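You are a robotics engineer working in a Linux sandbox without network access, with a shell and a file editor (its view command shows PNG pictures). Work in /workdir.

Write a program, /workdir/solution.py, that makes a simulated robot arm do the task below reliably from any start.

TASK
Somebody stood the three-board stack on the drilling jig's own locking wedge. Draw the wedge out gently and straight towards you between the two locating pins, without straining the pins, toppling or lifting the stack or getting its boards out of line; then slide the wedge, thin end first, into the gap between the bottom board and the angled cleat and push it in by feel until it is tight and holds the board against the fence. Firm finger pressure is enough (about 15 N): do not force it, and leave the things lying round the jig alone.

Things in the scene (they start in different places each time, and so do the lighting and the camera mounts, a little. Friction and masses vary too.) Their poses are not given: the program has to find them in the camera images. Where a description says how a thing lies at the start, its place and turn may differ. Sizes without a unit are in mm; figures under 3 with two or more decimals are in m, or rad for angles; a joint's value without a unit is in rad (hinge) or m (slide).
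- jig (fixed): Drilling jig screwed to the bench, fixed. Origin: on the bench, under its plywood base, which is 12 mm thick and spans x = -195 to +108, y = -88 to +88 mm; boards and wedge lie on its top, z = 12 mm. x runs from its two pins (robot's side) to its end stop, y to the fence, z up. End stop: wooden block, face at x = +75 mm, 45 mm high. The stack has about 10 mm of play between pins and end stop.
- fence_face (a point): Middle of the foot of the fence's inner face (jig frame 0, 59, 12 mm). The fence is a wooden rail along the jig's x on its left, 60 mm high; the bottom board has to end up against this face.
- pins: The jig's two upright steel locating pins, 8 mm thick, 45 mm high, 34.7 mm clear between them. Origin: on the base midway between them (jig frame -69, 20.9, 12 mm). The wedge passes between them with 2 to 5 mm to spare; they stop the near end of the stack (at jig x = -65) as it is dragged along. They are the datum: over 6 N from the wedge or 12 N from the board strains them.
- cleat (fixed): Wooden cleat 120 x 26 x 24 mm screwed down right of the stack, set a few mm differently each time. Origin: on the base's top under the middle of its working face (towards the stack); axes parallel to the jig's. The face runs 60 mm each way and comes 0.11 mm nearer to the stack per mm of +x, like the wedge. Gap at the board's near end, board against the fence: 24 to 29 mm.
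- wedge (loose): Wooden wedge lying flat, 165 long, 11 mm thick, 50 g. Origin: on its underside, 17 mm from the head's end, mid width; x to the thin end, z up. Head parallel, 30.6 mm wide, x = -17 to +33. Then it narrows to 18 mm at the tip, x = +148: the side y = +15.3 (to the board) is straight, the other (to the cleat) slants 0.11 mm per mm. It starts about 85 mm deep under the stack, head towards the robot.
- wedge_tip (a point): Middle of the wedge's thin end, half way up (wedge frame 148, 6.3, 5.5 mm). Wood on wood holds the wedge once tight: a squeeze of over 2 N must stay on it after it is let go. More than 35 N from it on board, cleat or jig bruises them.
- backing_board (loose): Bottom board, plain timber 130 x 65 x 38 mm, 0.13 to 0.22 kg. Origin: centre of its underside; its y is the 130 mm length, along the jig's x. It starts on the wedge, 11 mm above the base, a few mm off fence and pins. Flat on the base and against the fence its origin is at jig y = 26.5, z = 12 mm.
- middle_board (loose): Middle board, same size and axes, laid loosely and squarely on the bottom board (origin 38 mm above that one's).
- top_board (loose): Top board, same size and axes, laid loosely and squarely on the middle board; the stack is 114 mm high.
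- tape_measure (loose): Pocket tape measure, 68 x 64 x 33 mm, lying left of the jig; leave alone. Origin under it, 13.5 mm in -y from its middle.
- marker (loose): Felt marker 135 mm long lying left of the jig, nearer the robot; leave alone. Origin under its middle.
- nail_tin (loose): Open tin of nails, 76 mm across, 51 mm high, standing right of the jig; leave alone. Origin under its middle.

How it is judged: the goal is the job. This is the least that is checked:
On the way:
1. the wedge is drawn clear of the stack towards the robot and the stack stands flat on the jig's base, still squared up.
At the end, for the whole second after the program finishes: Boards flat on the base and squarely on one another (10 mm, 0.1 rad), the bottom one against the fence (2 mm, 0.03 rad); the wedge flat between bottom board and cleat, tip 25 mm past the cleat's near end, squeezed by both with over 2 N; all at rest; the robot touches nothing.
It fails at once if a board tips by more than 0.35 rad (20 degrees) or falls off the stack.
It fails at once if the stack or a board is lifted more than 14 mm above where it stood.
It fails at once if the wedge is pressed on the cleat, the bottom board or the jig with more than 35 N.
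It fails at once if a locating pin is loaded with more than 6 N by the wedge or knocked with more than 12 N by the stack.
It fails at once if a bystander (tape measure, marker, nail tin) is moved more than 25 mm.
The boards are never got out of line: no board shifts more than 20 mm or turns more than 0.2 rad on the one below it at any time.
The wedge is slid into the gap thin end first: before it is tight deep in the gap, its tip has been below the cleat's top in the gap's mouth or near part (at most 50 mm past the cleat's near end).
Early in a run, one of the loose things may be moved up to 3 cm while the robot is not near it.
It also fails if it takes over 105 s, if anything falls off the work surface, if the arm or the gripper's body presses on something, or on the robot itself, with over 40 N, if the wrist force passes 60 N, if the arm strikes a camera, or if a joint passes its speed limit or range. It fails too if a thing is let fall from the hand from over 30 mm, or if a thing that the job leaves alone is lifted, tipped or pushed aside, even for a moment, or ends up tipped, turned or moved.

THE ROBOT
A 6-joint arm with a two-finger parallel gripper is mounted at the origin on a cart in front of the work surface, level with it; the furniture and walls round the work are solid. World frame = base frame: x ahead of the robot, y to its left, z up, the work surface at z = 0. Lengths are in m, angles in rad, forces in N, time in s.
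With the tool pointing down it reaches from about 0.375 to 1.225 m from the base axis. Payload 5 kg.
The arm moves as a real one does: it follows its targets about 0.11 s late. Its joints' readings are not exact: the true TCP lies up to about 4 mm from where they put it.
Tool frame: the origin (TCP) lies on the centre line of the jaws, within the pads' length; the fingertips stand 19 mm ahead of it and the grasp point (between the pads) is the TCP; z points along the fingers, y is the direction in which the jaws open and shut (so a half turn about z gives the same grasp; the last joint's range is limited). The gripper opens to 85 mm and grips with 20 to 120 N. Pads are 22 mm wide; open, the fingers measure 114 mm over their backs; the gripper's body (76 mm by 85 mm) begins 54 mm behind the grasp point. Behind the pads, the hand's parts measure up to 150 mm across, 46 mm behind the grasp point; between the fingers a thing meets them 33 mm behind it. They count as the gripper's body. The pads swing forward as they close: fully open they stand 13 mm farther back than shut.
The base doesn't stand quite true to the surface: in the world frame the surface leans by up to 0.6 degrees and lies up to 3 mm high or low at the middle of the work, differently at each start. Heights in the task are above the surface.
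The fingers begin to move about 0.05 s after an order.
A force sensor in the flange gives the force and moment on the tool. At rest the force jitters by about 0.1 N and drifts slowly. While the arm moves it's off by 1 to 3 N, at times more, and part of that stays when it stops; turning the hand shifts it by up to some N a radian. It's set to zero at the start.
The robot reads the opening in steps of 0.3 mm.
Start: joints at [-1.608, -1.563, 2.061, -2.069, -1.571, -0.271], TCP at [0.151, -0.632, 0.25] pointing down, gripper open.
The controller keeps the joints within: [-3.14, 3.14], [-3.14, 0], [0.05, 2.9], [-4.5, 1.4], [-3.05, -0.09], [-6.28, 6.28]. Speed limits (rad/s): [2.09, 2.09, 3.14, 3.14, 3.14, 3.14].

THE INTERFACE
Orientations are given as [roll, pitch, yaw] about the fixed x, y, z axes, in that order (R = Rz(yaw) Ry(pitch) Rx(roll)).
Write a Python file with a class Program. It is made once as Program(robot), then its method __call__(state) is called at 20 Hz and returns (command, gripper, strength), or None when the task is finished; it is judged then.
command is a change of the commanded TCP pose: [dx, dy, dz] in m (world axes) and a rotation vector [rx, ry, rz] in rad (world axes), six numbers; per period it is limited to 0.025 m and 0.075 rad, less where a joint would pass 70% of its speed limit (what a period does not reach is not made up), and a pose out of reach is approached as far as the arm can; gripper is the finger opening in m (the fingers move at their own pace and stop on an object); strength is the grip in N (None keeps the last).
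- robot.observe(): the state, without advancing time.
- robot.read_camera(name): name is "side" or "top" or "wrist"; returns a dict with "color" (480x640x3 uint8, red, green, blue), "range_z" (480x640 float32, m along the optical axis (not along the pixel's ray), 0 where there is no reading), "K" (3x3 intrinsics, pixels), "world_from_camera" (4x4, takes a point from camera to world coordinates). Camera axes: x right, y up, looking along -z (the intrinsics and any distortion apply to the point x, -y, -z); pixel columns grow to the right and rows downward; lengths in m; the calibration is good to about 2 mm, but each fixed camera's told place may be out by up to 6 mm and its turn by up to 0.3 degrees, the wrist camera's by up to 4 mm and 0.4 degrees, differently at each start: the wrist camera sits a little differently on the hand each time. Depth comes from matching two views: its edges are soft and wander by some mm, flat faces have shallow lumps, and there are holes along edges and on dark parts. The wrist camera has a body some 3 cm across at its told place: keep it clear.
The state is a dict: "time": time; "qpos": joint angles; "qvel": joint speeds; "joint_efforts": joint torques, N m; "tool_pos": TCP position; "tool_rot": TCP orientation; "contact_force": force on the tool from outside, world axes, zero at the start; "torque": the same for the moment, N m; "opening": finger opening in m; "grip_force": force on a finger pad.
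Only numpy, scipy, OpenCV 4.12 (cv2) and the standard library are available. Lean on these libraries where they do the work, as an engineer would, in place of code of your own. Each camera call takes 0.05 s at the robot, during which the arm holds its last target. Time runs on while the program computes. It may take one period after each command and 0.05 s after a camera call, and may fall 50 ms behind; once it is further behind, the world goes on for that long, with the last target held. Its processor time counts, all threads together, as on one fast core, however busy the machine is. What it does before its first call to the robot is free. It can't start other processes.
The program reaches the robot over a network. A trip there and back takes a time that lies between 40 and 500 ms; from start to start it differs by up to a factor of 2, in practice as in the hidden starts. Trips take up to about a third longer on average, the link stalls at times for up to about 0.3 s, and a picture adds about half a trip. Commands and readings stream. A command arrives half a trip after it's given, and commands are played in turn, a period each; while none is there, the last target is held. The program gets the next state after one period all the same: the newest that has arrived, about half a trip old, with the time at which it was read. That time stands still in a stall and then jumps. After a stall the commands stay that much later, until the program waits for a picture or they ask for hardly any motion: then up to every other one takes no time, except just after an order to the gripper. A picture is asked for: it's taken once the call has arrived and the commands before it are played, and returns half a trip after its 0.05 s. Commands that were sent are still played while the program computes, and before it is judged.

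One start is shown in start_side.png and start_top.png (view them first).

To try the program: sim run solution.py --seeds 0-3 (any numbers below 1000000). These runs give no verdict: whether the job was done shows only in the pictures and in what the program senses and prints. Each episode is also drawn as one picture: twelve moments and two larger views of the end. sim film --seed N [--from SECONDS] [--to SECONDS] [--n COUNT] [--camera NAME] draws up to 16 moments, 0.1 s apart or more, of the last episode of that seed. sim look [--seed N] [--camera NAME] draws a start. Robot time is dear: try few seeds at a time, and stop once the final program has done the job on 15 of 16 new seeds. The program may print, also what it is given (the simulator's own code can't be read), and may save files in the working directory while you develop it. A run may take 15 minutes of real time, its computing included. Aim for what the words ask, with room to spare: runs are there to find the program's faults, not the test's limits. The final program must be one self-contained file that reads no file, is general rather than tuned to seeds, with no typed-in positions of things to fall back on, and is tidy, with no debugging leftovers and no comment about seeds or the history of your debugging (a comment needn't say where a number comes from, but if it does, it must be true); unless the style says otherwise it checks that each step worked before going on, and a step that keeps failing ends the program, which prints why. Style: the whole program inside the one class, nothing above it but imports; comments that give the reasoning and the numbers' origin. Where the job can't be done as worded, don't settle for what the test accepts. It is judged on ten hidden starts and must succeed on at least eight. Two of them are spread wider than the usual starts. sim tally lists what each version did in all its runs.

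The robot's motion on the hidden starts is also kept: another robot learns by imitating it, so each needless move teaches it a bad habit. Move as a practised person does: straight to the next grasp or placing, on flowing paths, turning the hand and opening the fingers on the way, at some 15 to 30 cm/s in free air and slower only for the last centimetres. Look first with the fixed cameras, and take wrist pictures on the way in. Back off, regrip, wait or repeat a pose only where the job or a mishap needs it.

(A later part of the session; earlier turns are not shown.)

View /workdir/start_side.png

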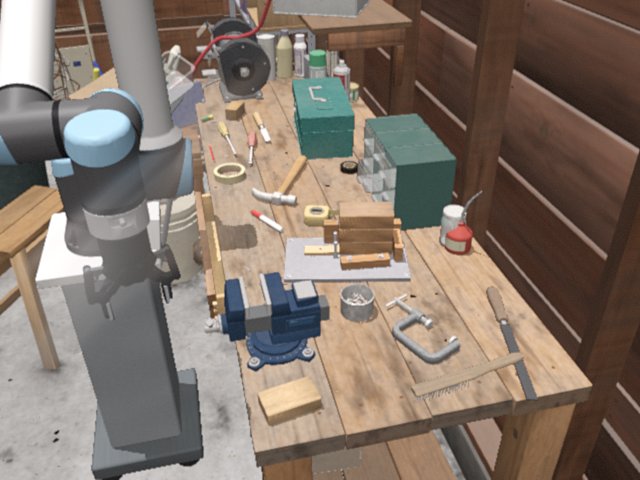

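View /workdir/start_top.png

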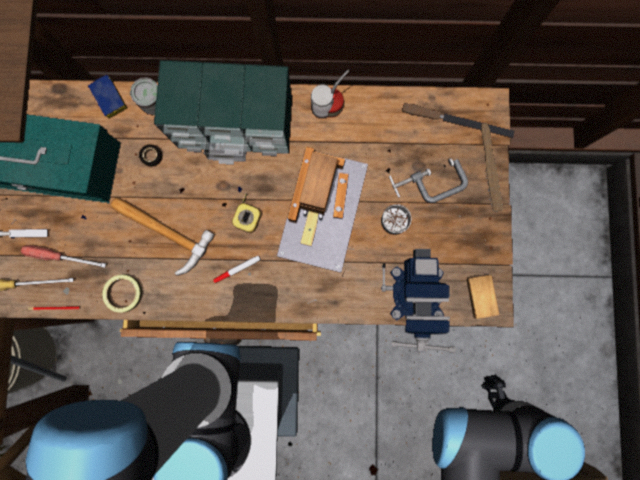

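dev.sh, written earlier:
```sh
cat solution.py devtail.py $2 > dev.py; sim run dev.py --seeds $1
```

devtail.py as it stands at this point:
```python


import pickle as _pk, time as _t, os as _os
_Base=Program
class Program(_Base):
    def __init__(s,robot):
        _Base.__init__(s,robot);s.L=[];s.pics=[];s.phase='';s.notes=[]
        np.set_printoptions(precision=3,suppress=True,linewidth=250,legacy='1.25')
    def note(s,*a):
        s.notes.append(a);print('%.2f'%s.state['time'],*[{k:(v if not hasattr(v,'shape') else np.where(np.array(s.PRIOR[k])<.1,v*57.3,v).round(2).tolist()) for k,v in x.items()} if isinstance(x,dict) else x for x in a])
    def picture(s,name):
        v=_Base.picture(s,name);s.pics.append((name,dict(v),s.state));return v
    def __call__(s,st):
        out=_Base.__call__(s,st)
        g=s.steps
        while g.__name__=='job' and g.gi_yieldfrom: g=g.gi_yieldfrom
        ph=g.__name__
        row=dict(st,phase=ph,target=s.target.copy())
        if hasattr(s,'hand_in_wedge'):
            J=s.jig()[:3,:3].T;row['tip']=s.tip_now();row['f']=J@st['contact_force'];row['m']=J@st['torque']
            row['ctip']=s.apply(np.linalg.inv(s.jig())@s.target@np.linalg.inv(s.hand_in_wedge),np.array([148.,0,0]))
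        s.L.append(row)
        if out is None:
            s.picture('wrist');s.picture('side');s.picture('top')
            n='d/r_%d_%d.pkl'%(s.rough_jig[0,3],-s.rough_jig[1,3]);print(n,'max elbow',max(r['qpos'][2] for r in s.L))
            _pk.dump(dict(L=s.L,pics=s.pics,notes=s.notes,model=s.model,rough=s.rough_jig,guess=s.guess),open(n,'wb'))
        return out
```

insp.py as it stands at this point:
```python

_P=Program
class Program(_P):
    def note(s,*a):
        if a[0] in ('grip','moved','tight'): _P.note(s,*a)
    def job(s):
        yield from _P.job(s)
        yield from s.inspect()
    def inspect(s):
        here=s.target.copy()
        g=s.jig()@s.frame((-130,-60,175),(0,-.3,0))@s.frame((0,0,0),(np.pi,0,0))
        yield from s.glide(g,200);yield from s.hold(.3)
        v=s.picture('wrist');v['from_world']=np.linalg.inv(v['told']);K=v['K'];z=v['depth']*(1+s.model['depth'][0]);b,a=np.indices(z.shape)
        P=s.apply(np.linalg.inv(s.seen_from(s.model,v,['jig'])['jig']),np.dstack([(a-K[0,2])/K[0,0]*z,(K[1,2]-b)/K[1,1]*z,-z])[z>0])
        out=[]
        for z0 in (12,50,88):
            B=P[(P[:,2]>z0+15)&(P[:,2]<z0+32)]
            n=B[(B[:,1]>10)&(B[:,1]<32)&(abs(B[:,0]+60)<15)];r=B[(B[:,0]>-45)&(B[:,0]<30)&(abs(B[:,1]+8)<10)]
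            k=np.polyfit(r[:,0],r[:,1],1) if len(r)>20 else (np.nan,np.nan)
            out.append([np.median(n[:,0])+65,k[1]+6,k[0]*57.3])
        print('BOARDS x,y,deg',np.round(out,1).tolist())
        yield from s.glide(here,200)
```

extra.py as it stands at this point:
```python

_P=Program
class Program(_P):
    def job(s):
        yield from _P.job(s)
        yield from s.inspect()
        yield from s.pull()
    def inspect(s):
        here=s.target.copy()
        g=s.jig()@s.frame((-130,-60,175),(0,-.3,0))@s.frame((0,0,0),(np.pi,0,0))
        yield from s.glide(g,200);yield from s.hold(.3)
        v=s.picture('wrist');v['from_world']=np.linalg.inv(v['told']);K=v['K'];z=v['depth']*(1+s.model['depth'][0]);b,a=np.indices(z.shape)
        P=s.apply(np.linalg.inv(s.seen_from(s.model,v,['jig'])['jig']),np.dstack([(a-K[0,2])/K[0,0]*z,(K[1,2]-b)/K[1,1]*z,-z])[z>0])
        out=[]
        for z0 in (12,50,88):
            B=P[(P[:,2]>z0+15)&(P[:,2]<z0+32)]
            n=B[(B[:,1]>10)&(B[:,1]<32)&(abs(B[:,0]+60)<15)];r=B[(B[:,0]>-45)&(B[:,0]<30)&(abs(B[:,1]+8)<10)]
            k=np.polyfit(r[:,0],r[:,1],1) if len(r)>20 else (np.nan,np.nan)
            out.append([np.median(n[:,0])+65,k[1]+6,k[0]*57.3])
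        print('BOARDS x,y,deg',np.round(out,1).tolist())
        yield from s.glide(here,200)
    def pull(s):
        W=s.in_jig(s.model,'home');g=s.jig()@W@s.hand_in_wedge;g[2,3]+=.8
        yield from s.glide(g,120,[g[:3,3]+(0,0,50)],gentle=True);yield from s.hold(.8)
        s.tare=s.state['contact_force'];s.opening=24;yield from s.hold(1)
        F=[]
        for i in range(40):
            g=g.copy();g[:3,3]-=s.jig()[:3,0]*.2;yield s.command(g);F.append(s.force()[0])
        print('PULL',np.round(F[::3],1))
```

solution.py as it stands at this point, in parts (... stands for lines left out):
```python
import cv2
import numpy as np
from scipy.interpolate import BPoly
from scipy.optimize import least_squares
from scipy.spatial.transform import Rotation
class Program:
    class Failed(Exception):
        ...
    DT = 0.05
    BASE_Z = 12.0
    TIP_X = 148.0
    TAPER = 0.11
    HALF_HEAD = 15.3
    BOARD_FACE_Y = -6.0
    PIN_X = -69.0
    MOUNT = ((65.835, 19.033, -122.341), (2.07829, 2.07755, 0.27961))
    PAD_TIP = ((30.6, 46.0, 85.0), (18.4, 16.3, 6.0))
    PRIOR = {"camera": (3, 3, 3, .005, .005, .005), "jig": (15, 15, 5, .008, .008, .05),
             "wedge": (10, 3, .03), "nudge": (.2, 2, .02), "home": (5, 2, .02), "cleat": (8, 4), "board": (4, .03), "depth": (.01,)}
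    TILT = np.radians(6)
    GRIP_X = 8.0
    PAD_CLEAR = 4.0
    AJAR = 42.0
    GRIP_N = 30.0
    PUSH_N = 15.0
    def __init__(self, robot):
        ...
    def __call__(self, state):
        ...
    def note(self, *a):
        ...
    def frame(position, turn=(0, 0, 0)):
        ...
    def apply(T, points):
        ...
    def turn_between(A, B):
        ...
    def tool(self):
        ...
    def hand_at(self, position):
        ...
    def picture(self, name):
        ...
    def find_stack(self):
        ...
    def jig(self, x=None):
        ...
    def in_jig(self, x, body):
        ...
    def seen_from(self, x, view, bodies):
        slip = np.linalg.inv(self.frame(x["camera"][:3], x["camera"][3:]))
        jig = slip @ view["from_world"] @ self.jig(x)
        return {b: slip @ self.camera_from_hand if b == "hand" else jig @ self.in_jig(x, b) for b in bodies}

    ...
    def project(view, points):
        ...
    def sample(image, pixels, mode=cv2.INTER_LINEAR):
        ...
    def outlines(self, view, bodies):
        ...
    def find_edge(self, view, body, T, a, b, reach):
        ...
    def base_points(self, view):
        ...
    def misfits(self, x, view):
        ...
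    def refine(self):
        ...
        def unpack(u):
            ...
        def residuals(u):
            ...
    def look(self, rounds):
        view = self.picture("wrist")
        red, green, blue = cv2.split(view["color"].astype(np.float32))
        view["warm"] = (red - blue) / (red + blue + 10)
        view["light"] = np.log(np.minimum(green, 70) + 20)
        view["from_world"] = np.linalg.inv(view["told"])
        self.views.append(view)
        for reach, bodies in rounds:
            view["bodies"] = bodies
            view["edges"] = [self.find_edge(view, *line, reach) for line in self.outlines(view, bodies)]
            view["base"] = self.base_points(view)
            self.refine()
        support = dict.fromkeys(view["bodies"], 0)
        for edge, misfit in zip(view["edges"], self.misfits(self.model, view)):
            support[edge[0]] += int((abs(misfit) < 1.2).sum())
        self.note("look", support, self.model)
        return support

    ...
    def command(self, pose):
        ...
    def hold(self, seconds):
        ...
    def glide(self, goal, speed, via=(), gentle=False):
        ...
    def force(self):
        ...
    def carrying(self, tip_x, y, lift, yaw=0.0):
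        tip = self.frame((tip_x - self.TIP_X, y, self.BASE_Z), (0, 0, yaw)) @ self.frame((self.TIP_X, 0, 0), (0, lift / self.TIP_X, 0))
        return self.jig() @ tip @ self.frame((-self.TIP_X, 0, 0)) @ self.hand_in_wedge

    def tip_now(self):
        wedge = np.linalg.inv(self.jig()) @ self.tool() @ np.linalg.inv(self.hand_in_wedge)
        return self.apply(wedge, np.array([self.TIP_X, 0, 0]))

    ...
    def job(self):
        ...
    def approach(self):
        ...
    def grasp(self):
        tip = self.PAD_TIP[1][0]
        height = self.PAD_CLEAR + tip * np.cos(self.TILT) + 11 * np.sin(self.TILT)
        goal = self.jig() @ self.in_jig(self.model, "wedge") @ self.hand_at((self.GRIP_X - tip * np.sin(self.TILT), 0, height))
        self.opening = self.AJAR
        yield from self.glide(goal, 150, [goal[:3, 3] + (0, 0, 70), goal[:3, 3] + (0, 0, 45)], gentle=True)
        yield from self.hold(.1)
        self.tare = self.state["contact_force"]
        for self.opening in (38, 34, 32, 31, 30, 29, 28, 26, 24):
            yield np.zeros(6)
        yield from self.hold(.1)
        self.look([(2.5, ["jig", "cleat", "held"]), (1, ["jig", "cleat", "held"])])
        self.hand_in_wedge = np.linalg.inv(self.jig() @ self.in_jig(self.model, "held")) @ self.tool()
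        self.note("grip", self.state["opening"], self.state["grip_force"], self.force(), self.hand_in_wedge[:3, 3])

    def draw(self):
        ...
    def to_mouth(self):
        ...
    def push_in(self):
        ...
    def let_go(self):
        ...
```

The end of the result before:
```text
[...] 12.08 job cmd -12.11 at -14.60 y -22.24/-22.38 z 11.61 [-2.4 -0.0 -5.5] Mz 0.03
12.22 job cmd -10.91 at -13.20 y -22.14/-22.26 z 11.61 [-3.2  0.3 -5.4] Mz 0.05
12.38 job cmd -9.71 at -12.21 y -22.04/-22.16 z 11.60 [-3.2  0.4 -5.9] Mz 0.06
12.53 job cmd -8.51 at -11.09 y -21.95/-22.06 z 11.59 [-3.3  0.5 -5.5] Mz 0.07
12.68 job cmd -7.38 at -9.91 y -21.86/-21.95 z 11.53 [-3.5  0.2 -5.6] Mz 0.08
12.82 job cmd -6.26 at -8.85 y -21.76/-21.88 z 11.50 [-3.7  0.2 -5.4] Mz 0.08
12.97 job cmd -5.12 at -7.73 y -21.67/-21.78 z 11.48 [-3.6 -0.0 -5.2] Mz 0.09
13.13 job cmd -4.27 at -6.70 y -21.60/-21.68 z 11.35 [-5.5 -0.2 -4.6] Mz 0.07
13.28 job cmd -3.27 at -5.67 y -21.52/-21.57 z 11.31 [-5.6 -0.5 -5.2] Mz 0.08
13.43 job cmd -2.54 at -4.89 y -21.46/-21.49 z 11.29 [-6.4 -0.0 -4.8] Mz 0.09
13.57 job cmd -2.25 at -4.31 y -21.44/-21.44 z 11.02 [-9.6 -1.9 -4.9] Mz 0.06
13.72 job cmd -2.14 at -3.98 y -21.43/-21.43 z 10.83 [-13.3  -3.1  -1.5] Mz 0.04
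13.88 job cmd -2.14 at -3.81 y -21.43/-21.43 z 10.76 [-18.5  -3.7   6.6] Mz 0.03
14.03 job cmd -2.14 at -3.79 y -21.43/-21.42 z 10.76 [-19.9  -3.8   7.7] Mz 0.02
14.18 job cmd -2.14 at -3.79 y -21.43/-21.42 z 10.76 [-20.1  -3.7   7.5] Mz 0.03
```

```bash
cd /workdir; time (for s in $(seq 100 139); do sim look --seed $s --camera top; done) | tail -3; ls pics | head -70 | tr '\n' ' '
```

```text
picture: /workdir/pics/look_38.png
picture: /workdir/pics/look_39.png
picture: /workdir/pics/look_40.png
film_10_0.png film_10_1.png film_10_2.png film_10_3.png film_11_2.png film_15_0.png film_15_1.png film_15_2.png film_15_3.png film_17_1.png film_17_3.png film_19_1.png film_19_3.png film_21_1.png film_21_3.png look_1.png look_10.png look_11.png look_12.png look_13.png look_14.png look_15.png look_16.png look_17.png look_18.png look_19.png look_2.png look_20.png look_21.png look_22.png look_23.png look_24.png look_25.png look_26.png look_27.png look_28.png look_29.png look_3.png look_30.png look_31.png look_32.png look_33.png look_34.png look_35.png look_36.png look_37.png look_38.png look_39.png look_4.png look_40.png look_5.png look_6.png look_7.png look_8.png look_9.png part_0_2.png part_1_1.png part_2_1.png part_3_1.png part_4_1.png 

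real	1m54.789s
user	0m0.962s
sys	0m0.394s
```

```bash
cd /workdir; python3 -c "
import cv2,numpy as np
T=[]
for i in range(40):
    im=cv2.imread('pics/look_%d.png'%(i+1));im=cv2.resize(im,(640,480))[125:335,205:405].copy();cv2.putText(im,str(100+i),(2,16),0,.6,(255,255,255),2);T.append(im)
cv2.imwrite('a.png',np.vstack([np.hstack(T[i:i+8]) for i in range(0,40,8)]))"
```

View /workdir/a.png

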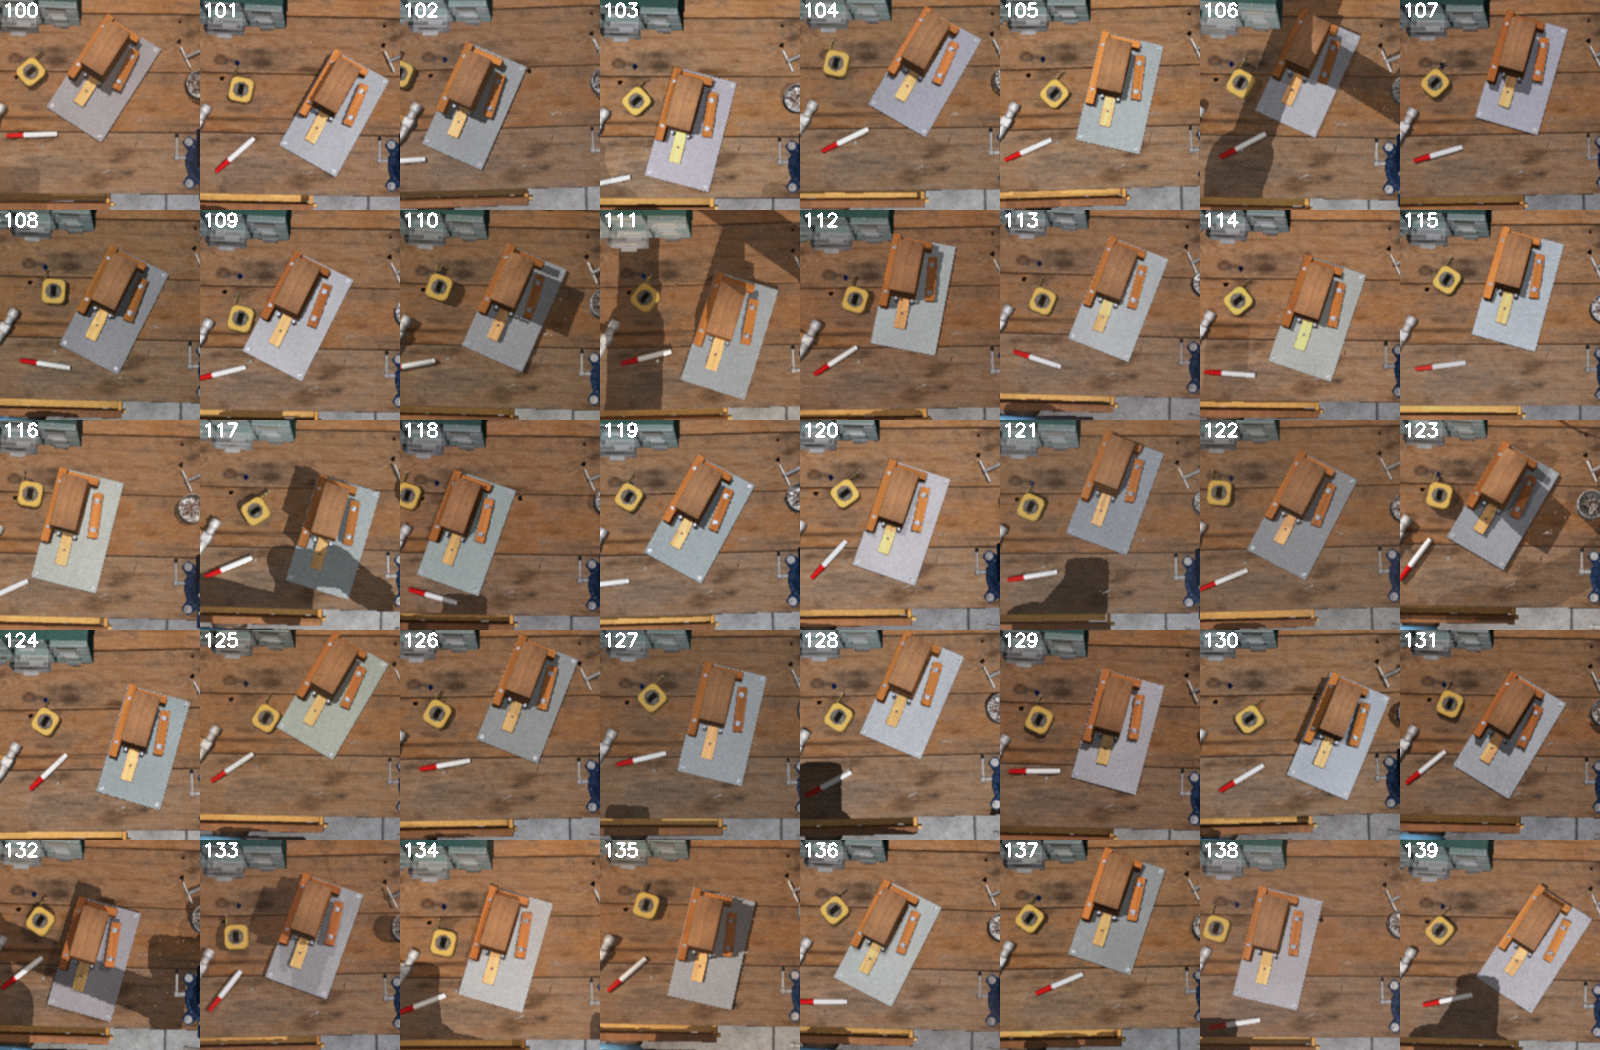

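```bash
cd /workdir; cat > solution.py <<'E'
import cv2
import numpy as np
from scipy.interpolate import BPoly
from scipy.optimize import least_squares
from scipy.spatial.transform import Rotation


class Program:
    """Draws the wedge from under the stack and locks the bottom board with it, in one grip.

    The top camera finds the stack. Two wrist pictures, one on the way in and one with the wedge
    in hand, are fitted to the jig's drawing; the same fit finds the camera's true seat on the
    hand from the finger pads. The rest is done in the jig's frame, the last millimetres by feel.
    Lengths are in mm and poses are 4x4 matrices. Each step is a generator of commands.
    """

    class Failed(Exception):
        """A step kept failing; the message says why."""

    DT = 0.05
    TRIES = 3

    # From the task's description.
    BASE_Z = 12.0           # top of the jig's base
    PIN_X = -69.0
    PIN_Y = (3.55, 38.25)   # the pins' inner sides: 20.9 -+ 34.7 / 2
    TIP_X = 148.0           # wedge origin to thin end
    TAPER = 0.11
    STRAIGHT_SIDE = 15.3    # wedge y of the side towards the board
    TIP_CORNER = -2.7       # wedge y of the tip's corner towards the cleat: 15.3 - 18
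    LOCKED_FACE = -6.0      # jig y of the board's free side when it is at the fence: 59 - 65
    PUSH_N = 15.0

    # Where a tight wedge is seen to sit, less where the drawing puts it (jig x, y). Measured; it
    # amounts to half a mm in the gap's width.
    SEAT_OFFSET = (-4.7, -0.35)

    # Outlines as (z of foot, z of top, sides), counter-clockwise in the body's own frame and
    # stopping short of the rounded corners. "held" is the wedge with the fingers on its head,
    # "home" the wedge in the gap. The board still lies on the 11 mm wedge when it is measured.
    WEDGE_HEAD = [((-17, 12), (-17, -12)), ((-14, -15.3), (31, -15.3))]
    OUTLINES = {
        "jig": (12, 12, [((-190, -88), (100, -88)), ((-115, 88), (-190, 88)), ((-195, 83), (-195, -83))]),
        "wedge": (0, 11, [((58, 15.3), (-14, 15.3))] + WEDGE_HEAD),
        "home": (0, 11, [((45, 15.3), (-14, 15.3))] + WEDGE_HEAD),
        "held": (0, 11, [((58, 15.3), (22, 15.3)), ((-17, 8), (-17, -8)),
                         ((21, -15.3), (32, -15.3)), ((34, -15.19), (49, -13.54))]),
        "cleat": (0, 24, [((50, 5.5), (-56, -6.16)), ((-59.3, -9.5), (-57.1, -29.4))]),
        "board": (11, 11, [((-55, -32.5), (60, -32.5))]),
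    }

    # The fit's unknowns and how far each is expected to stray (mm, rad): the camera's seat, the
    # jig about its rough pose, things on the jig (x, y, yaw; the cleat has no yaw and the board's
    # x does not matter), the wedge's shift as the fingers close, and the depth's scale.
    SPREAD = {"camera": (3, 3, 3, .005, .005, .005), "jig": (15, 15, 5, .008, .008, .05),
              "wedge": (10, 3, .03), "nudge": (.2, 2, .02), "home": (5, 2, .02),
              "cleat": (8, 4), "board": (4, .03), "depth": (.01,)}

    # The wrist camera's told pose in the tool frame (position, rotation vector), and the pad
    # tips' reach ahead of the TCP by opening (19 mm shut, 13 mm less wide open, on an arc).
    CAMERA_MOUNT = ((65.835, 19.033, -122.341), (2.07829, 2.07755, 0.27961))
    PAD_REACH = ((30.6, 46.0, 85.0), (18.4, 16.3, 6.0))

    # Upright, the hand would bring its camera level with the stack's top. Leaning back 6 degrees
    # holds it over 10 mm clear; much more would fold the elbow too far when the jig is near.
    LEAN = np.radians(6)
    # The TCP in the wedge's frame. The pads cover x = -3 to 19 of the parallel head and end about
    # 2 mm above the base (they touch it with the TCP at 21.5 mm).
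    GRIP_AT = (6.0, 0.0, 23.5)
    GRIP_N = 30.0
    WIDE, AJAR, SHUT = 85.0, 42.0, 24.0
    # The head is carried this far above the base while the tip stays down (5 degrees). That lets
    # the stack's far end down gently instead of dropping it, which would slide the top board, and
    # takes head and fingers over the marker, which is thicker than the base and may lie behind it.
    HEAD_UP = 13.0
    # The wrist's centre is 271 mm behind the TCP; 290 mm from the base axis the elbow meets its
    # limit (both from the arm's link lengths).
    WRIST_BACK, WRIST_RADIUS = 271.0, 310.0

    def __init__(self, robot):
        self.robot = robot
        self.opening = self.WIDE
        self.camera_from_hand = np.linalg.inv(self.frame(*self.CAMERA_MOUNT))
        self.steps = self.job()

    def __call__(self, state):
        self.state = state
        try:
            command = next(self.steps, None)
        except self.Failed as why:
            print("Stopped:", why)
            return None
        return None if command is None else (command, self.opening / 1000, self.GRIP_N)

    # ------------------------------------------------------------------ the job

    def job(self):
        self.target = self.tool()
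        self.stack = self.find_stack()
        self.locate_jig_roughly()
        for _ in range(self.TRIES):
            yield from self.survey()
            if (yield from self.grasp()):
                break
        else:
            raise self.Failed("could not get a straight grip on the wedge's head")
        yield from self.draw_out()
        yield from self.cross_to_gap()
        self.check_stack_is_down()
        for attempt in range(self.TRIES):
            if attempt:
                yield from self.regrasp()
            yield from self.insert()
            yield from self.let_go()
            if self.wedge_is_home():
                print("Done: the wedge is tight and the board is at the fence.")
                return
        raise self.Failed("the wedge does not stay in its place after it is let go")

    def survey(self):
        """Go to the lookout and measure jig, wedge, cleat and bottom board."""
        # Just above the wedge's head and on the side the hand comes from, where the camera sees
        # down the stack's side into the gap. Coming down late keeps the hand high over the vice.
        lookout = self.rough_jig @ self.hand_at((-128, -22, 120))
        over = (self.target[:3, 3] + 2 * lookout[:3, 3]) / 3
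        over[2] = max(self.target[2, 3], lookout[2, 3])
        yield from self.glide(lookout, 300, [over])
        everything = ["jig", "hand", "wedge", "cleat", "board"]
        for _ in range(self.TRIES):
            self.model, self.views = dict(self.guess), []
            found = self.look([(22, ["jig", "hand"]), (9, everything), (1.2, everything)])
            if min(found.values()) >= 10 and found["jig"] >= 35 and found["wedge"] >= 35:
                return
            yield from self.hold(.2)
        raise self.Failed(f"the wrist picture does not match the jig (edge points found: {found})")

    def grasp(self):
        """Take the wedge by its head; returns whether it is held and clear of both pins."""
        self.opening = self.AJAR
        yield from self.descend(self.jig() @ self.in_jig(self.model, "wedge") @ self.hand_at(self.GRIP_AT))
        yield from self.close_fingers()
        bodies = ["jig", "cleat", "held"]
        found = self.look([(2.5, bodies), (1, bodies)])
        held = self.in_jig(self.model, "held")
        self.hand_in_wedge = np.linalg.inv(self.jig() @ held) @ self.tool()
        along = self.PIN_X - held[0, 3]
        sides = [(along, self.TIP_CORNER - self.TAPER * (self.TIP_X - along), 0), (along, self.STRAIGHT_SIDE, 0)]
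        right, left = self.apply(held, np.array(sides))[:, 1]
        if self.holding() and found["held"] >= 15 and self.PIN_Y[0] < right and left < self.PIN_Y[1]:
            return True
        yield from self.open_fingers()
        yield from self.rise()
        return False

    def draw_out(self):
        """Slide the wedge back along the jig's x until its tip is between the pins."""
        x, self.lane, yaw = self.model["wedge"] + self.model["nudge"]
        self.tip = start = x + self.TIP_X
        lane = self.lane
        yield from self.tare_if_free()
        while self.tip > self.PIN_X - 3:
            pull, side, _ = self.force()
            # Sliding under the stack takes about 10 N.
            if pull > 25:
                raise self.Failed(f"the wedge is stuck under the stack ({pull:.0f} N)")
            # Give way to a pin, should the wedge rub one; the sensor may be 3 N off while moving.
            self.lane = np.clip(self.lane + .02 * self.beyond(side, 3), lane - 1, lane + 1)
            # Slow while the stack comes up to the pins and while it tips, which it does once the
            # tip has passed under its middle (jig x = 0); slower again as its near end comes down.
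            speed = np.interp(-self.tip, (-5, 0, 14, 26, 57, 72), (20, 15, 15, 50, 50, 25))
            self.tip -= min(speed, 8 + 5 * (start - self.tip)) * self.DT
            done = min((start - self.tip) / max(start + 6, 15), 1)
            yield self.command(self.carrying(self.tip, self.lane, self.HEAD_UP * done, yaw=yaw * (1 - done)))

    def cross_to_gap(self):
        """Carry the tip round the right-hand pin, 5 mm clear of it, to the gap's mouth."""
        self.plan_entry()
        self.tip = self.PIN_X - 9
        via = [self.carrying(self.tip - 1, y, self.HEAD_UP, 1)[:3, 3] for y in (self.lane, self.lane - 8)]
        yield from self.glide(self.carrying(self.tip, self.entry_y[0], self.HEAD_UP, 1), 100, via)

    def plan_entry(self):
        """Work out where the tip passes the board's and the cleat's near ends, and where it ends."""
        cleat_x, cleat_y = self.model["cleat"]
        board_y, board_yaw = self.model["board"]
        self.mouth_x = cleat_x - 60
        # The wedge's y when it just grazes the board's near corner, and the cleat's.
        at_board = board_y - 32.5 - 65 * board_yaw - self.STRAIGHT_SIDE
        at_cleat = cleat_y - 60 * self.TAPER - self.TIP_CORNER
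        middle = (at_board + at_cleat) / 2
        self.play = at_board - at_cleat
        # The board begins a few mm before the cleat. In a narrow mouth the tip passes the board
        # first and then shoulders it aside, since the board gives way and the cleat does not.
        self.entry_y = np.array([min(middle, at_board - 1.2), max(middle, at_cleat + 1.2)])
        y = self.LOCKED_FACE - self.STRAIGHT_SIDE
        self.seat = np.array([cleat_x + (y + self.TIP_CORNER - cleat_y) / self.TAPER, y]) + self.SEAT_OFFSET

    def check_stack_is_down(self):
        """The top board has to be lower by the wedge's 11 mm, level and still over its place."""
        for _ in range(self.TRIES):
            centre, yaw, slope = self.find_stack()
            shift = self.jig()[:3, :3].T @ (centre - self.stack[0])
            # The near end left hanging on the pins would show as half the drop and 0.085 rad.
            if -16 < shift[2] < -7.5 and slope < .07 and np.hypot(*shift[:2]) < 15 and abs(yaw - self.stack[1]) < .12:
                return
        raise self.Failed(f"the stack is not flat and square (top board moved {shift.round()} mm)")

    def insert(self):
        """Push the wedge in; should it stop short of its seat, draw it back and try again."""
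        yield from self.tare_if_free()
        for _ in range(self.TRIES):
            yield from self.push()
            self.tight_at = self.tip_now()
            # 9 mm short along the taper leaves the board 1 mm off the fence.
            if self.tight_at[0] > self.seat[0] - 9:
                return
            if self.tight_at[0] < self.mouth_x + 12:
                self.entry_y += 1 if abs(self.tight_at[0] - self.mouth_x) < 2 else -1
            self.tip = max(self.tight_at[0] - 15, self.PIN_X - 9)
            yield from self.glide(self.on_way_in(self.tip), 40)
            yield from self.hold(.8)
        raise self.Failed(f"the wedge stops {self.seat[0] - self.tight_at[0]:.0f} mm short of its seat")

    def push(self):
        """Advance until the wedge resists with finger pressure.

        Sliding the board to the fence takes up to 6 N; then the wedge stops within a millimetre.
        The force is felt too late to stop on, but the arm is a spring of about 15 N/mm (measured),
        so near the seat the command is only ever a little ahead of where the tip was last felt.
        That bounds the force whatever the network does.
        """
        speed, aside, pressed, last = 0.0, 0.0, 0.0, self.state["time"]
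        deadline, recent = last + 25, [0.0, 0.0, 0.0]
        while self.state["time"] < deadline:
            now, at = self.state["time"], self.tip_now()[0]
            back, side, _ = self.force()
            if now > last:
                recent = recent[1:] + [-back]
                pressed += min(now - last, .1) * (-back > 8)
                aside = np.clip(aside + .002 * self.beyond(side, 3), -.6, .6)
            last, push = now, np.median(recent)
            if push > self.PUSH_N - 1:
                return
            if not self.holding() or at > self.seat[0] + 15:
                raise self.Failed("the wedge slipped from the fingers or does not tighten")
            # The lead shrinks towards the seat and under load. It grows again slowly while the
            # force stays short, for poses in which the arm is softer.
            lead = min(np.interp(self.seat[0] - at, (2, 5), (1.25, 2.2)), np.interp(push, (6, 9), (2.2, 1.05)))
            limit = at + min(lead + .15 * pressed, 2.2)
            # Up to 4 mm before the seat the pictures can be trusted, unless the mouth is narrow.
            if push < 8 and (self.play > 2.4 or at > self.mouth_x + 1):
                limit = max(limit, self.seat[0] - 4)
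            elif push < 8:
                limit = max(limit, -67)
            wanted = min(np.interp(self.tip - self.mouth_x, (3, 12), (25, 50)),
                         np.interp(self.seat[0] - self.tip, (4, 18), (8, 50)))
            step = np.clip(limit - self.tip, 0, min(wanted, speed + 8) * self.DT)
            self.tip, speed = self.tip + step, step / self.DT
            yield self.command(self.on_way_in(self.tip, aside))
        raise self.Failed("the wedge does not come up to finger pressure")

    def on_way_in(self, tip, aside=0.0):
        """The hand's pose with the tip at this jig x on its way from the mouth to the seat."""
        seat_x, seat_y = self.seat
        past_cleat = max(self.mouth_x - .5, -63)
        y = np.interp(tip, (-64.5, past_cleat, past_cleat + 5, seat_x), (*self.entry_y, self.entry_y[1], seat_y))
        # The head comes down once it is over the base again (tip at -30). The arm's give under
        # the push takes up the last millimetre.
        head_up = np.interp(tip, (-70, -38, -22), (self.HEAD_UP, 9, 1.1))
        return self.carrying(tip, y + aside, head_up, np.interp(tip, (-60, -30), (1, 0)))

    def let_go(self):
        yield from self.open_fingers()
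        yield from self.rise()

    def wedge_is_home(self):
        """The wedge has to lie where it came tight; its side then shows the board is at the fence."""
        self.guess["home"] = self.model["home"] = np.array([self.tight_at[0] - self.TIP_X, self.tight_at[1], 0])
        bodies = ["jig", "cleat", "home"]
        found = self.look([(4, bodies), (1, bodies)])
        self.views.pop()
        if found["home"] < 20:
            raise self.Failed("cannot see the wedge in the gap")
        x, y, yaw = self.model["home"]
        return x + self.TIP_X > self.tight_at[0] - 3 and abs(y - self.seat[1]) < 1.5 and abs(yaw) < .025

    def regrasp(self):
        home = self.in_jig(self.model, "home")
        self.hand_in_wedge = self.hand_at(self.GRIP_AT)
        yield from self.descend(self.jig() @ home @ self.hand_in_wedge)
        yield from self.close_fingers()
        self.tip = home[0, 3] + self.TIP_X

    # ------------------------------------------------------------------ hand and arm

    def command(self, pose):
        """The change that takes the commanded pose to this one."""
        change = np.r_[(pose[:3, 3] - self.target[:3, 3]) / 1000, self.turn_between(self.target, pose)]
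        self.target = pose
        return change

    def hold(self, seconds):
        for _ in range(round(seconds / self.DT)):
            yield np.zeros(6)

    def glide(self, goal, speed, via=(), soft_end=False):
        """One smooth move along the Bezier curve drawn towards via, at about speed at its fastest."""
        start = self.target
        curve = BPoly(np.array([start[:3, 3], *via, goal[:3, 3]])[:, None], [0, 1])(np.linspace(0, 1, 100))
        arc = np.r_[0, np.cumsum(np.linalg.norm(np.diff(curve, axis=0), axis=1))]
        turn = self.turn_between(start, goal)
        count = max(int(1.5 * arc[-1] / speed / self.DT), 6)
        for u in np.arange(1, count + 1) / count:
            share = 1 - (1 - u) ** 3 * (1 + 3 * u) if soft_end else u * u * (3 - 2 * u)
            pose = self.frame((0, 0, 0), turn * share) @ start
            pose[:3, 3] = [np.interp(share * arc[-1], arc, c) for c in curve.T]
            yield self.command(pose)

    def descend(self, goal):
        """Curve in so that the fingers come straight down on either side of the wedge."""
        yield from self.glide(goal, 150, [goal[:3, 3] + (0, 0, 70), goal[:3, 3] + (0, 0, 45)], soft_end=True)

    def rise(self):
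        """Straight up off the wedge, then a little away from the stack."""
        goal = self.target.copy()
        goal[:3, 3] += self.jig()[:3, :3] @ (-15, -5, 85)
        yield from self.glide(goal, 180, [self.target[:3, 3] + (0, 0, 40)])

    def close_fingers(self):
        """Meet the 30.6 mm head slowly: snapping shut would knock the wedge on the base."""
        readings = []
        for opening in (38, 34, 32, 31, 30, 29, 28, 26, self.SHUT):
            self.opening = opening
            readings.append(self.state["contact_force"])
            # The pads swing forward as they squeeze, so the hand backs off as much.
            yield self.command(self.frame((0, 0, .06 * (opening < 31))) @ self.target)
        # The readings lag, so the first ones were taken with nothing in the fingers yet.
        self.tare = np.mean(readings[:5], axis=0)
        yield from self.hold(.1)

    def open_fingers(self):
        for opening in (28, 29.5, 30.5, 32, 35, 39, self.AJAR):
            self.opening = opening
            yield np.zeros(6)

    def holding(self):
        return 27 < self.state["opening"] * 1000 < 33 and self.state["grip_force"] > self.GRIP_N / 3

    def force(self):
        """The force on the hand along the jig's axes."""
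        return self.jig()[:3, :3].T @ (self.state["contact_force"] - self.tare)

    def tool(self):
        turn = Rotation.from_euler("xyz", self.state["tool_rot"]).as_rotvec()
        return self.frame(np.array(self.state["tool_pos"]) * 1000, turn)

    def hand_at(self, position):
        """The hand pointing down, leaning back from +x, with its camera on the +x side."""
        return self.frame(position, (0, -self.LEAN, 0)) @ self.frame((0, 0, 0), (np.pi, 0, 0))

    def carrying(self, tip_x, y, head_up, tip_up=0.0, yaw=0.0):
        """The hand's pose that holds the wedge at this place in the jig, head and tip so far raised."""
        tip = self.jig() @ self.frame((tip_x - self.TIP_X, y, self.BASE_Z + tip_up), (0, 0, yaw))
        tip = tip @ self.frame((self.TIP_X, 0, 0))
        hand = self.frame((-self.TIP_X, 0, 0)) @ self.hand_in_wedge
        pitch = (head_up - tip_up) / self.TIP_X
        # With the jig very near the robot, raising the head further swings the wrist outwards.
        wrist = self.apply(tip @ self.frame((0, 0, 0), (0, pitch, 0)) @ hand, np.array([0, 0, -self.WRIST_BACK]))
        pitch += np.clip((self.WRIST_RADIUS - np.hypot(*wrist[:2])) / self.WRIST_BACK, 0, .1)
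        return tip @ self.frame((0, 0, 0), (0, pitch, 0)) @ hand

    def tip_now(self):
        """Where the joints' readings put the wedge's thin end, in the jig's frame."""
        wedge = np.linalg.inv(self.jig()) @ self.tool() @ np.linalg.inv(self.hand_in_wedge)
        return self.apply(wedge, np.array([self.TIP_X, 0, 0]))

    # ------------------------------------------------------------------ top camera

    def picture(self, name):
        shot = self.robot.read_camera(name)
        self.state = self.robot.observe()
        pose = np.array(shot["world_from_camera"], float)
        pose[:3, 3] *= 1000
        return {"K": shot["K"], "color": shot["color"], "depth": shot["range_z"] * 1000, "told": pose,
                "opening": self.state["opening"] * 1000}

    def find_stack(self):
        """Centre, yaw and slope of the one flat 130 x 65 mm face at the top board's height."""
        for _ in range(self.TRIES):
            view = self.picture("top")
            K, depth, eye = view["K"], view["depth"], view["told"][:3, 3]
            v, u = np.indices(depth.shape, dtype=np.float32)
            rays = np.dstack([(u - K[0, 2]) / K[0, 0], (K[1, 2] - v) / K[1, 1], -np.ones_like(u)])
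            offsets = (rays * depth[..., None]) @ view["told"][:3, :3].T
            # The depth's scale is up to 1% off; the bench, at z = 0, sets it right.
            z = eye[2] + offsets[..., 2]
            points = eye + offsets * eye[2] / (eye[2] - np.median(z[abs(z) < 35]))
            # The top board's face is 137 mm up on the wedge and 126 mm without it.
            high = (points[..., 2] > 105) & (points[..., 2] < 160)
            closed = cv2.morphologyEx(high.astype(np.uint8), cv2.MORPH_CLOSE, np.ones((3, 3)))
            _, labels, stats, _ = cv2.connectedComponentsWithStats(closed)
            faces = []
            # At this range the face covers about 1400 pixels.
            for i in np.flatnonzero((stats[:, cv2.CC_STAT_AREA] > 500) & (stats[:, cv2.CC_STAT_AREA] < 3000)):
                top = points[(labels == i) & high]
                top = top[abs(top[:, 2] - np.median(top[:, 2])) < 14]
                centre = top.mean(0)
                variances, axes = np.linalg.eigh(np.cov(top.T))
                thick, wide, long = np.sqrt(12 * variances)
                # The jig's x points away from the robot.
                along = axes[:2, 2] * np.sign(axes[:2, 2] @ centre[:2])
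                misfit = abs(long - 130) + abs(wide - 65) + thick / 2
                faces.append((misfit, centre, np.arctan2(along[1], along[0]), np.arccos(abs(axes[2, 0]))))
            best = min(faces, key=lambda face: face[0], default=None)
            if best and best[0] < 35:
                return best[1:]
        raise self.Failed("cannot find the stack in the top camera's picture")

    def locate_jig_roughly(self):
        """Start the fit from the stack's pose and the jig's drawing."""
        centre, yaw, _ = self.stack
        # The stack starts a few mm off pins and fence, against which it would be at (0, 26.5).
        stack_x, stack_y = 4.0, 24.0
        self.rough_jig = self.frame((*centre[:2], 0), (0, 0, yaw)) @ self.frame((-stack_x, -stack_y, 0))
        self.guess = {name: np.zeros(len(spread)) for name, spread in self.SPREAD.items()}
        # The wedge 85 mm under the stack and between the pins; the cleat at a middling gap.
        self.guess.update(wedge=np.array([stack_x - 65 + 85 - self.TIP_X, np.mean(self.PIN_Y), 0]),
                          cleat=np.array([0, self.LOCKED_FACE - 26.5 + 65 * self.TAPER]),
                          board=np.array([stack_y, 0]))

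    # ------------------------------------------------------------------ wrist camera

    def look(self, rounds):
        """Take a wrist picture and refit the model to it and the earlier ones.

        Each round is (reach, bodies): those bodies' edges are sought within so many mm of where
        the model has them. Returns how many edge points of each body agree with the fit.
        """
        view = self.picture("wrist")
        red, green, blue = cv2.split(view["color"].astype(np.float32))
        # Red over blue tells wood from the grey base, in shadow too; the pads' rubber is black.
        view["warm"] = (red - blue) / (red + blue + 10)
        view["light"] = np.log(np.minimum(green, 70) + 20)
        view["from_world"] = np.linalg.inv(view["told"])
        self.views.append(view)
        for reach, bodies in rounds:
            view["bodies"] = bodies
            view["edges"] = [self.find_edge(view, *line, reach) for line in self.lines_to_seek(view)]
            view["base"] = self.base_points(view)
            self.refit()
        found = dict.fromkeys(view["bodies"], 0)
        for edge, misfit in zip(view["edges"], self.misfits(self.model, view)):
            found[edge[0]] += int((abs(misfit) < 1.2).sum())
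        return found

    def lines_to_seek(self, view):
        """The model's lines that show in this view, as (body, camera from body, start, end)."""
        for body, T in self.camera_from(self.model, view).items():
            if body == "hand":
                for a, b in self.pad_lines(view["opening"]):
                    yield body, T, np.array(a), np.array(b)
                continue
            foot, top, sides = self.OUTLINES[body]
            eye = np.linalg.inv(T)[:2, 3]
            for a, b in sides:
                # A side that faces the camera meets the base at its foot, any other at its top.
                facing = (eye - a) @ (b[1] - a[1], a[0] - b[0]) > 0
                z = foot if facing else top
                if facing or body != "board":
                    yield body, T, np.r_[a, z], np.r_[b, z]

    def pad_lines(self, opening):
        """The black rubber's outline in the tool frame.

        The pads are 22 mm wide. As measured in the pictures, the rubber is 1.5 mm thick, stands
        0.25 mm proud of the opening, and its rounded front corner ends 4.1 mm short of the tip.
        """
        h, tip = opening / 2 - .25, np.interp(opening, *self.PAD_REACH)
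        back, corner = h + 1.5, tip - 4.1
        return [((11, -back, tip - 35), (11, -back, tip - 8)), ((11, back, tip - 8), (11, back, tip - 35)),
                ((6, -h, tip), (-6, -h, tip)), ((-6, h, tip), (6, h, tip)),
                ((-11, -h, tip - 8), (-11, -h, tip - 24)),
                ((11, -h - 1, corner), (11, -h, corner)), ((11, h, corner), (11, h + 1, corner))]

    def find_edge(self, view, body, T, a, b, reach):
        """For points along a model line, the pixel across it where the picture steps most."""
        points = np.linspace(a, b, int(np.clip(np.linalg.norm(b - a) / 2, 4, 30)))
        seen = self.apply(T, points)
        pixels = self.project(view, seen)
        du, dv = pixels[-1] - pixels[0]
        normal = np.array([-dv, du]) / np.hypot(du, dv)
        if body == "hand":
            reach = min(reach, 6)   # the camera's seat is at most 4 mm and 0.4 degrees out
        elif body != "jig" and abs(b[0] - a[0]) < abs(b[1] - a[1]):
            reach *= 2              # things vary most along the jig, and their ends stand alone
        span = 2 + int(reach * view["K"][0, 0] / -seen[:, 2].mean())
        t = np.arange(-span, span + .1, .5)
        profile = self.sample(view["light" if body == "hand" else "warm"], pixels[:, None] + t[:, None] * normal)
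        profile = cv2.GaussianBlur(profile, (7, 1), 1.2)
        # The base is grey on a wooden bench; the things on it are wood on grey.
        step = (profile[:, :-2] - profile[:, 2:]) * (-1 if body == "jig" else 1)
        i = np.clip(step.argmax(1), 1, step.shape[1] - 2)
        before, peak, after = (step[np.arange(len(i)), i + k] for k in (-1, 0, 1))
        shift = t[i + 1] + .25 * (before - after) / np.minimum(before - 2 * peak + after, -1e-6)
        hits = pixels + shift[:, None] * normal
        good = (peak >= np.maximum(before, after)) & (peak > .02) & self.in_picture(hits)
        if body != "hand":
            # Drop points hidden by something nearer. Beside the board's foot rises its own side.
            depth = self.sample(view["depth"], hits[:, None] + np.outer((-4, 0, 4), normal), cv2.INTER_NEAREST)
            nearest = np.where(depth > 0, depth, np.inf).min(1)
            good &= np.isfinite(nearest) & (nearest > -seen[:, 2] - (45 if body == "board" else 25))
        return body, points[good], hits[good], normal

    def base_points(self, view):
        """Depth points on the base's top, in the camera's frame; they give its height and lean."""
        grid = np.mgrid[-185:60:12, -80:81:10, 12:13].reshape(3, -1).T
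        seen = self.apply(self.camera_from(self.model, view)["jig"], grid)
        pixels = self.project(view, seen)
        depth = self.sample(view["depth"], pixels[:, None], cv2.INTER_NEAREST)[:, 0]
        rise = depth + seen[:, 2]
        good = self.in_picture(pixels) & (abs(rise) < 16)
        if good.any():
            # Most of these are on the base; the wedge is 11 mm higher and the bench 12 mm lower.
            good &= abs(rise - np.median(rise[good])) < 5
        return seen[good] * (depth[good] / -seen[good, 2])[:, None]

    def misfits(self, model, view):
        """Each edge's misfits in pixels, then the depth points', of which 2 mm count as a pixel."""
        T = self.camera_from(model, view)
        edges = [(self.project(view, self.apply(T[body], points)) - hits) @ normal
                 for body, points, hits, normal in view["edges"]]
        heights = (view["base"] * (1 + model["depth"][0]) - T["jig"][:3, 3]) @ T["jig"][:3, 2]
        return edges + [(heights - self.BASE_Z) / 2]

    def refit(self):
        names = list(self.SPREAD)
        cuts = np.cumsum([len(self.SPREAD[name]) for name in names])[:-1]
        spread, guess, now = (np.concatenate([d[name] for name in names]) for d in (self.SPREAD, self.guess, self.model))

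        def unpack(u):
            return dict(zip(names, np.split(guess + u * spread, cuts)))

        def residuals(u):
            # Edges are good to half a pixel; points far beyond that are strays and weigh less.
            model = unpack(u)
            r = 2 * np.concatenate([m for view in self.views for m in self.misfits(model, view)])
            return np.r_[r / (1 + r * r / 2) ** .3, u]

        self.model = unpack(least_squares(residuals, (now - guess) / spread, method="lm", ftol=.02).x)

    def jig(self, model=None):
        model = model or self.model
        return self.rough_jig @ self.frame(model["jig"][:3], model["jig"][3:])

    def in_jig(self, model, body):
        if body == "jig":
            return np.eye(4)
        if body == "held":
            x, y, yaw = model["wedge"] + model["nudge"]
        elif body == "cleat":
            x, y, yaw = *model["cleat"], 0
        elif body == "board":
            x, y, yaw = 0, *model["board"]
        else:
            x, y, yaw = model[body]
        return self.frame((x, y, self.BASE_Z), (0, 0, yaw))

    def camera_from(self, model, view):
        """The pose of each of the view's bodies in the true camera's frame."""
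        true_from_told = np.linalg.inv(self.frame(model["camera"][:3], model["camera"][3:]))
        jig = true_from_told @ view["from_world"] @ self.jig(model)
        return {body: true_from_told @ self.camera_from_hand if body == "hand" else jig @ self.in_jig(model, body)
                for body in view["bodies"]}

    # ------------------------------------------------------------------ small helpers

    @staticmethod
    def frame(position, turn=(0, 0, 0)):
        T = np.eye(4)
        T[:3, :3] = cv2.Rodrigues(np.array(turn, float))[0]
        T[:3, 3] = position
        return T

    @staticmethod
    def apply(T, points):
        return points @ T[:3, :3].T + T[:3, 3]

    @staticmethod
    def turn_between(A, B):
        return Rotation.from_matrix(B[:3, :3] @ A[:3, :3].T).as_rotvec()

    @staticmethod
    def beyond(value, band):
        return value - np.clip(value, -band, band)

    @staticmethod
    def project(view, points):
        K = view["K"]
        return K[:2, 2] + points[:, :2] / points[:, 2:] * (-K[0, 0], K[1, 1])

    @staticmethod
    def sample(image, pixels, mode=cv2.INTER_LINEAR):
        return cv2.remap(image, pixels.astype(np.float32), None, mode, borderMode=cv2.BORDER_REPLICATE)

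    @staticmethod
    def in_picture(pixels):
        return (pixels > 4).all(1) & (pixels < (635, 475)).all(1)
E
python3 - <<'E'
s=open('/workdir/solution.py').read()
s=s.replace("        yield from self.tare_if_free()\n","")
s=s.replace('''        self.check_stack_is_down()
''','''        yield from self.hold(.1)
        self.check_stack_is_down()
        # The sensor shifts with every move, so it is zeroed here, where the wedge hangs free.
        self.tare = self.state["contact_force"]
''')
open('/workdir/solution.py','w').write(s)
E
cat > devtail.py <<'E'


import pickle as _pk
_Base=Program
class Program(_Base):
    def __init__(s,robot):
        _Base.__init__(s,robot);s.L=[];s.pics=[];s.founds=[];s.stacks=[]
        np.set_printoptions(precision=2,suppress=True,linewidth=250,legacy='1.25')
    def picture(s,name):
        v=_Base.picture(s,name);s.pics.append((name,dict(v),s.state));return v
    def look(s,r):
        f=_Base.look(s,r);s.founds.append(list(f.values()));return f
    def find_stack(s):
        f=_Base.find_stack(s);s.stacks.append(f);return f
    def __call__(s,st):
        out=_Base.__call__(s,st)
        g=s.steps
        while g.__name__ in('job','insert') and g.gi_yieldfrom: g=g.gi_yieldfrom
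        row=dict(st,phase=g.__name__,target=s.target.copy())
        if hasattr(s,'hand_in_wedge'):
            J=s.jig()[:3,:3].T;row['tip']=s.tip_now();row['f']=J@st['contact_force'];row['m']=J@st['torque'];row['F']=s.force()
            row['ctip']=s.apply(np.linalg.inv(s.jig())@s.target@np.linalg.inv(s.hand_in_wedge),np.array([148.,0,0]))
        s.L.append(row)
        if out is None:
            s.picture('side');m=s.model;d=lambda k:np.where(np.array(s.SPREAD[k])<.1,m[k]*57.3,m[k])
            n='d/r_%d_%d.pkl'%(s.rough_jig[0,3],-s.rough_jig[1,3]);print(n,'elbow %.3f'%max(r['qpos'][2] for r in s.L),'trip~%.2f'%(s.pics[0][2]['time']-.05),s.founds)
            print(*['%s%s'%(k,d(k)) for k in ('jig','wedge','nudge','cleat','board','home')])
            _pk.dump(dict(L=s.L,pics=s.pics,model=s.model,rough=s.rough_jig,guess=s.guess,seat=getattr(s,'seat',None)),open(n,'wb'))
            if hasattr(s,'tight_at'):
                ph=lambda *p:np.array([r['F'] for r in s.L if r['phase'] in p and 'F' in r]);D=ph('draw_out');Q=ph('push','let_go');k=np.argmin(Q[:,0]);P=[r for r in s.L if r['phase']=='push']
                print('moved',s.jig()[:3,:3].T@(s.stacks[1][0]-s.stacks[0][0]),'%.3f %.3f'%(s.stacks[1][1]-s.stacks[0][1],s.stacks[1][2]),'play %.1f'%s.play,'seat err %.1f'%(s.tight_at[0]-s.seat[0]),'| draw max',D.max(0),'min',D.min(0),'| push',Q[k],'t %.1f'%(P[-1]['time']-P[0]['time']))
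        return out
E
python3 - <<'E'
e=open('/workdir/extra.py').read().replace("s.seen_from(s.model,v,['jig'])","s.camera_from(s.model,dict(v,bodies=['jig']))")
e=e.replace("s.opening=24;yield from s.hold(1)","yield from s.close_fingers();yield from s.hold(.8)").replace("print('PULL',np.round(F[::3],1))","print('PULL %.1f then %.1f'%(max(F),np.mean(F[-5:])))").replace("*.2;","*.15;")
open('/workdir/extra.py','w').write(e)
open('/workdir/insp.py','w').write(e.replace("        yield from s.pull()\n","").replace("        yield from s.glide(here,200)\n",""))
E
sh dev.sh 118,1,103,117 extra.py
```

```text
seed 118: stopped at 19.32 s: the program stopped with an error, or used up its computing time (19.32 s, 0.4 s of it while the program computed)
  peaks (forces smoothed over 0.04 s; joint_speed as a share of its limit): {'wrist_N': 13.94, 'joint_speed': 0.27}
  printed:
    Traceback (most recent call last):
      File "/workdir/dev.py", line 624, in __call__
        out=_Base.__call__(s,st)
      File "/workdir/dev.py", line 89, in __call__
        command = next(self.steps, None)
      File "/workdir/dev.py", line 647, in job
        yield from s.pull()
      File "/workdir/dev.py", line 664, in pull
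        yield from s.glide(g,120,[g[:3,3]+(0,0,50)],gentle=True);yield from s.hold(.8)
                   ~~~~~~~^^^^^^^^^^^^^^^^^^^^^^^^^^^^^^^^^^^^^^
    TypeError: Program.glide() got an unexpected keyword argument 'gentle'
    Done: the wedge is tight and the board is at the fence.
    BOARDS x,y,deg [[1.2, -0.3, -0.1], [2.9, -0.3, 0.2], [5.9, -0.5, 0.1]]
seed 1: stopped at 18.53 s: the program stopped with an error, or used up its computing time (18.53 s, 0.67 s of it while the program computed)
  peaks (forces smoothed over 0.04 s; joint_speed as a share of its limit): {'wrist_N': 14.41, 'joint_speed': 0.25}
  printed:
    Traceback (most recent call last):
      File "/workdir/dev.py", line 624, in __call__
        out=_Base.__call__(s,st)
      File "/workdir/dev.py", line 89, in __call__
        command = next(self.steps, None)
      File "/workdir/dev.py", line 647, in job
        yield from s.pull()
      File "/workdir/dev.py", line 664, in pull
        yield from s.glide(g,120,[g[:3,3]+(0,0,50)],gentle=True);yield from s.hold(.8)
                   ~~~~~~~^^^^^^^^^^^^^^^^^^^^^^^^^^^^^^^^^^^^^^
    TypeError: Program.glide() got an unexpected keyword argument 'gentle'
    Done: the wedge is tight and the board is at the fence.
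    BOARDS x,y,deg [[0.4, -0.5, -0.3], [3.0, -1.0, 0.1], [6.0, -0.7, 0.4]]
seed 103: stopped at 17.55 s: the program stopped with an error, or used up its computing time (17.55 s, 0.5 s of it while the program computed)
  peaks (forces smoothed over 0.04 s; joint_speed as a share of its limit): {'wrist_N': 15.13, 'joint_speed': 0.25}
  printed:
    Traceback (most recent call last):
      File "/workdir/dev.py", line 624, in __call__
        out=_Base.__call__(s,st)
      File "/workdir/dev.py", line 89, in __call__
        command = next(self.steps, None)
      File "/workdir/dev.py", line 647, in job
        yield from s.pull()
      File "/workdir/dev.py", line 664, in pull
        yield from s.glide(g,120,[g[:3,3]+(0,0,50)],gentle=True);yield from s.hold(.8)
                   ~~~~~~~^^^^^^^^^^^^^^^^^^^^^^^^^^^^^^^^^^^^^^
    TypeError: Program.glide() got an unexpected keyword argument 'gentle'
    Done: the wedge is tight and the board is at the fence.
    BOARDS x,y,deg [[0.8, -0.4, -0.3], [0.8, -0.8, 0.3], [0.3, -1.5, 0.2]]
seed 117: stopped at 17.62 s: the program stopped with an error, or used up its computing time (17.62 s, 0.66 s of it while the program computed)
  peaks (forces smoothed over 0.04 s; joint_speed as a share of its limit): {'wrist_N': 15.67, 'joint_speed': 0.22}
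  printed:
    Traceback (most recent call last):
      File "/workdir/dev.py", line 624, in __call__
        out=_Base.__call__(s,st)
      File "/workdir/dev.py", line 89, in __call__
        command = next(self.steps, None)
      File "/workdir/dev.py", line 647, in job
        yield from s.pull()
      File "/workdir/dev.py", line 664, in pull
        yield from s.glide(g,120,[g[:3,3]+(0,0,50)],gentle=True);yield from s.hold(.8)
                   ~~~~~~~^^^^^^^^^^^^^^^^^^^^^^^^^^^^^^^^^^^^^^
    TypeError: Program.glide() got an unexpected keyword argument 'gentle'
    Done: the wedge is tight and the board is at the fence.
    BOARDS x,y,deg [[1.9, -0.3, -0.1], [3.0, -1.0, 0.4], [5.3, -0.8, 0.3]]
seed 1 drawn, picture: /workdir/pics/film_25_1.png
seed 103 drawn, picture: /workdir/pics/film_25_103.png
seed 117 drawn, picture: /workdir/pics/film_25_117.png
seed 118 drawn, picture: /workdir/pics/film_25_118.png
4 run
```

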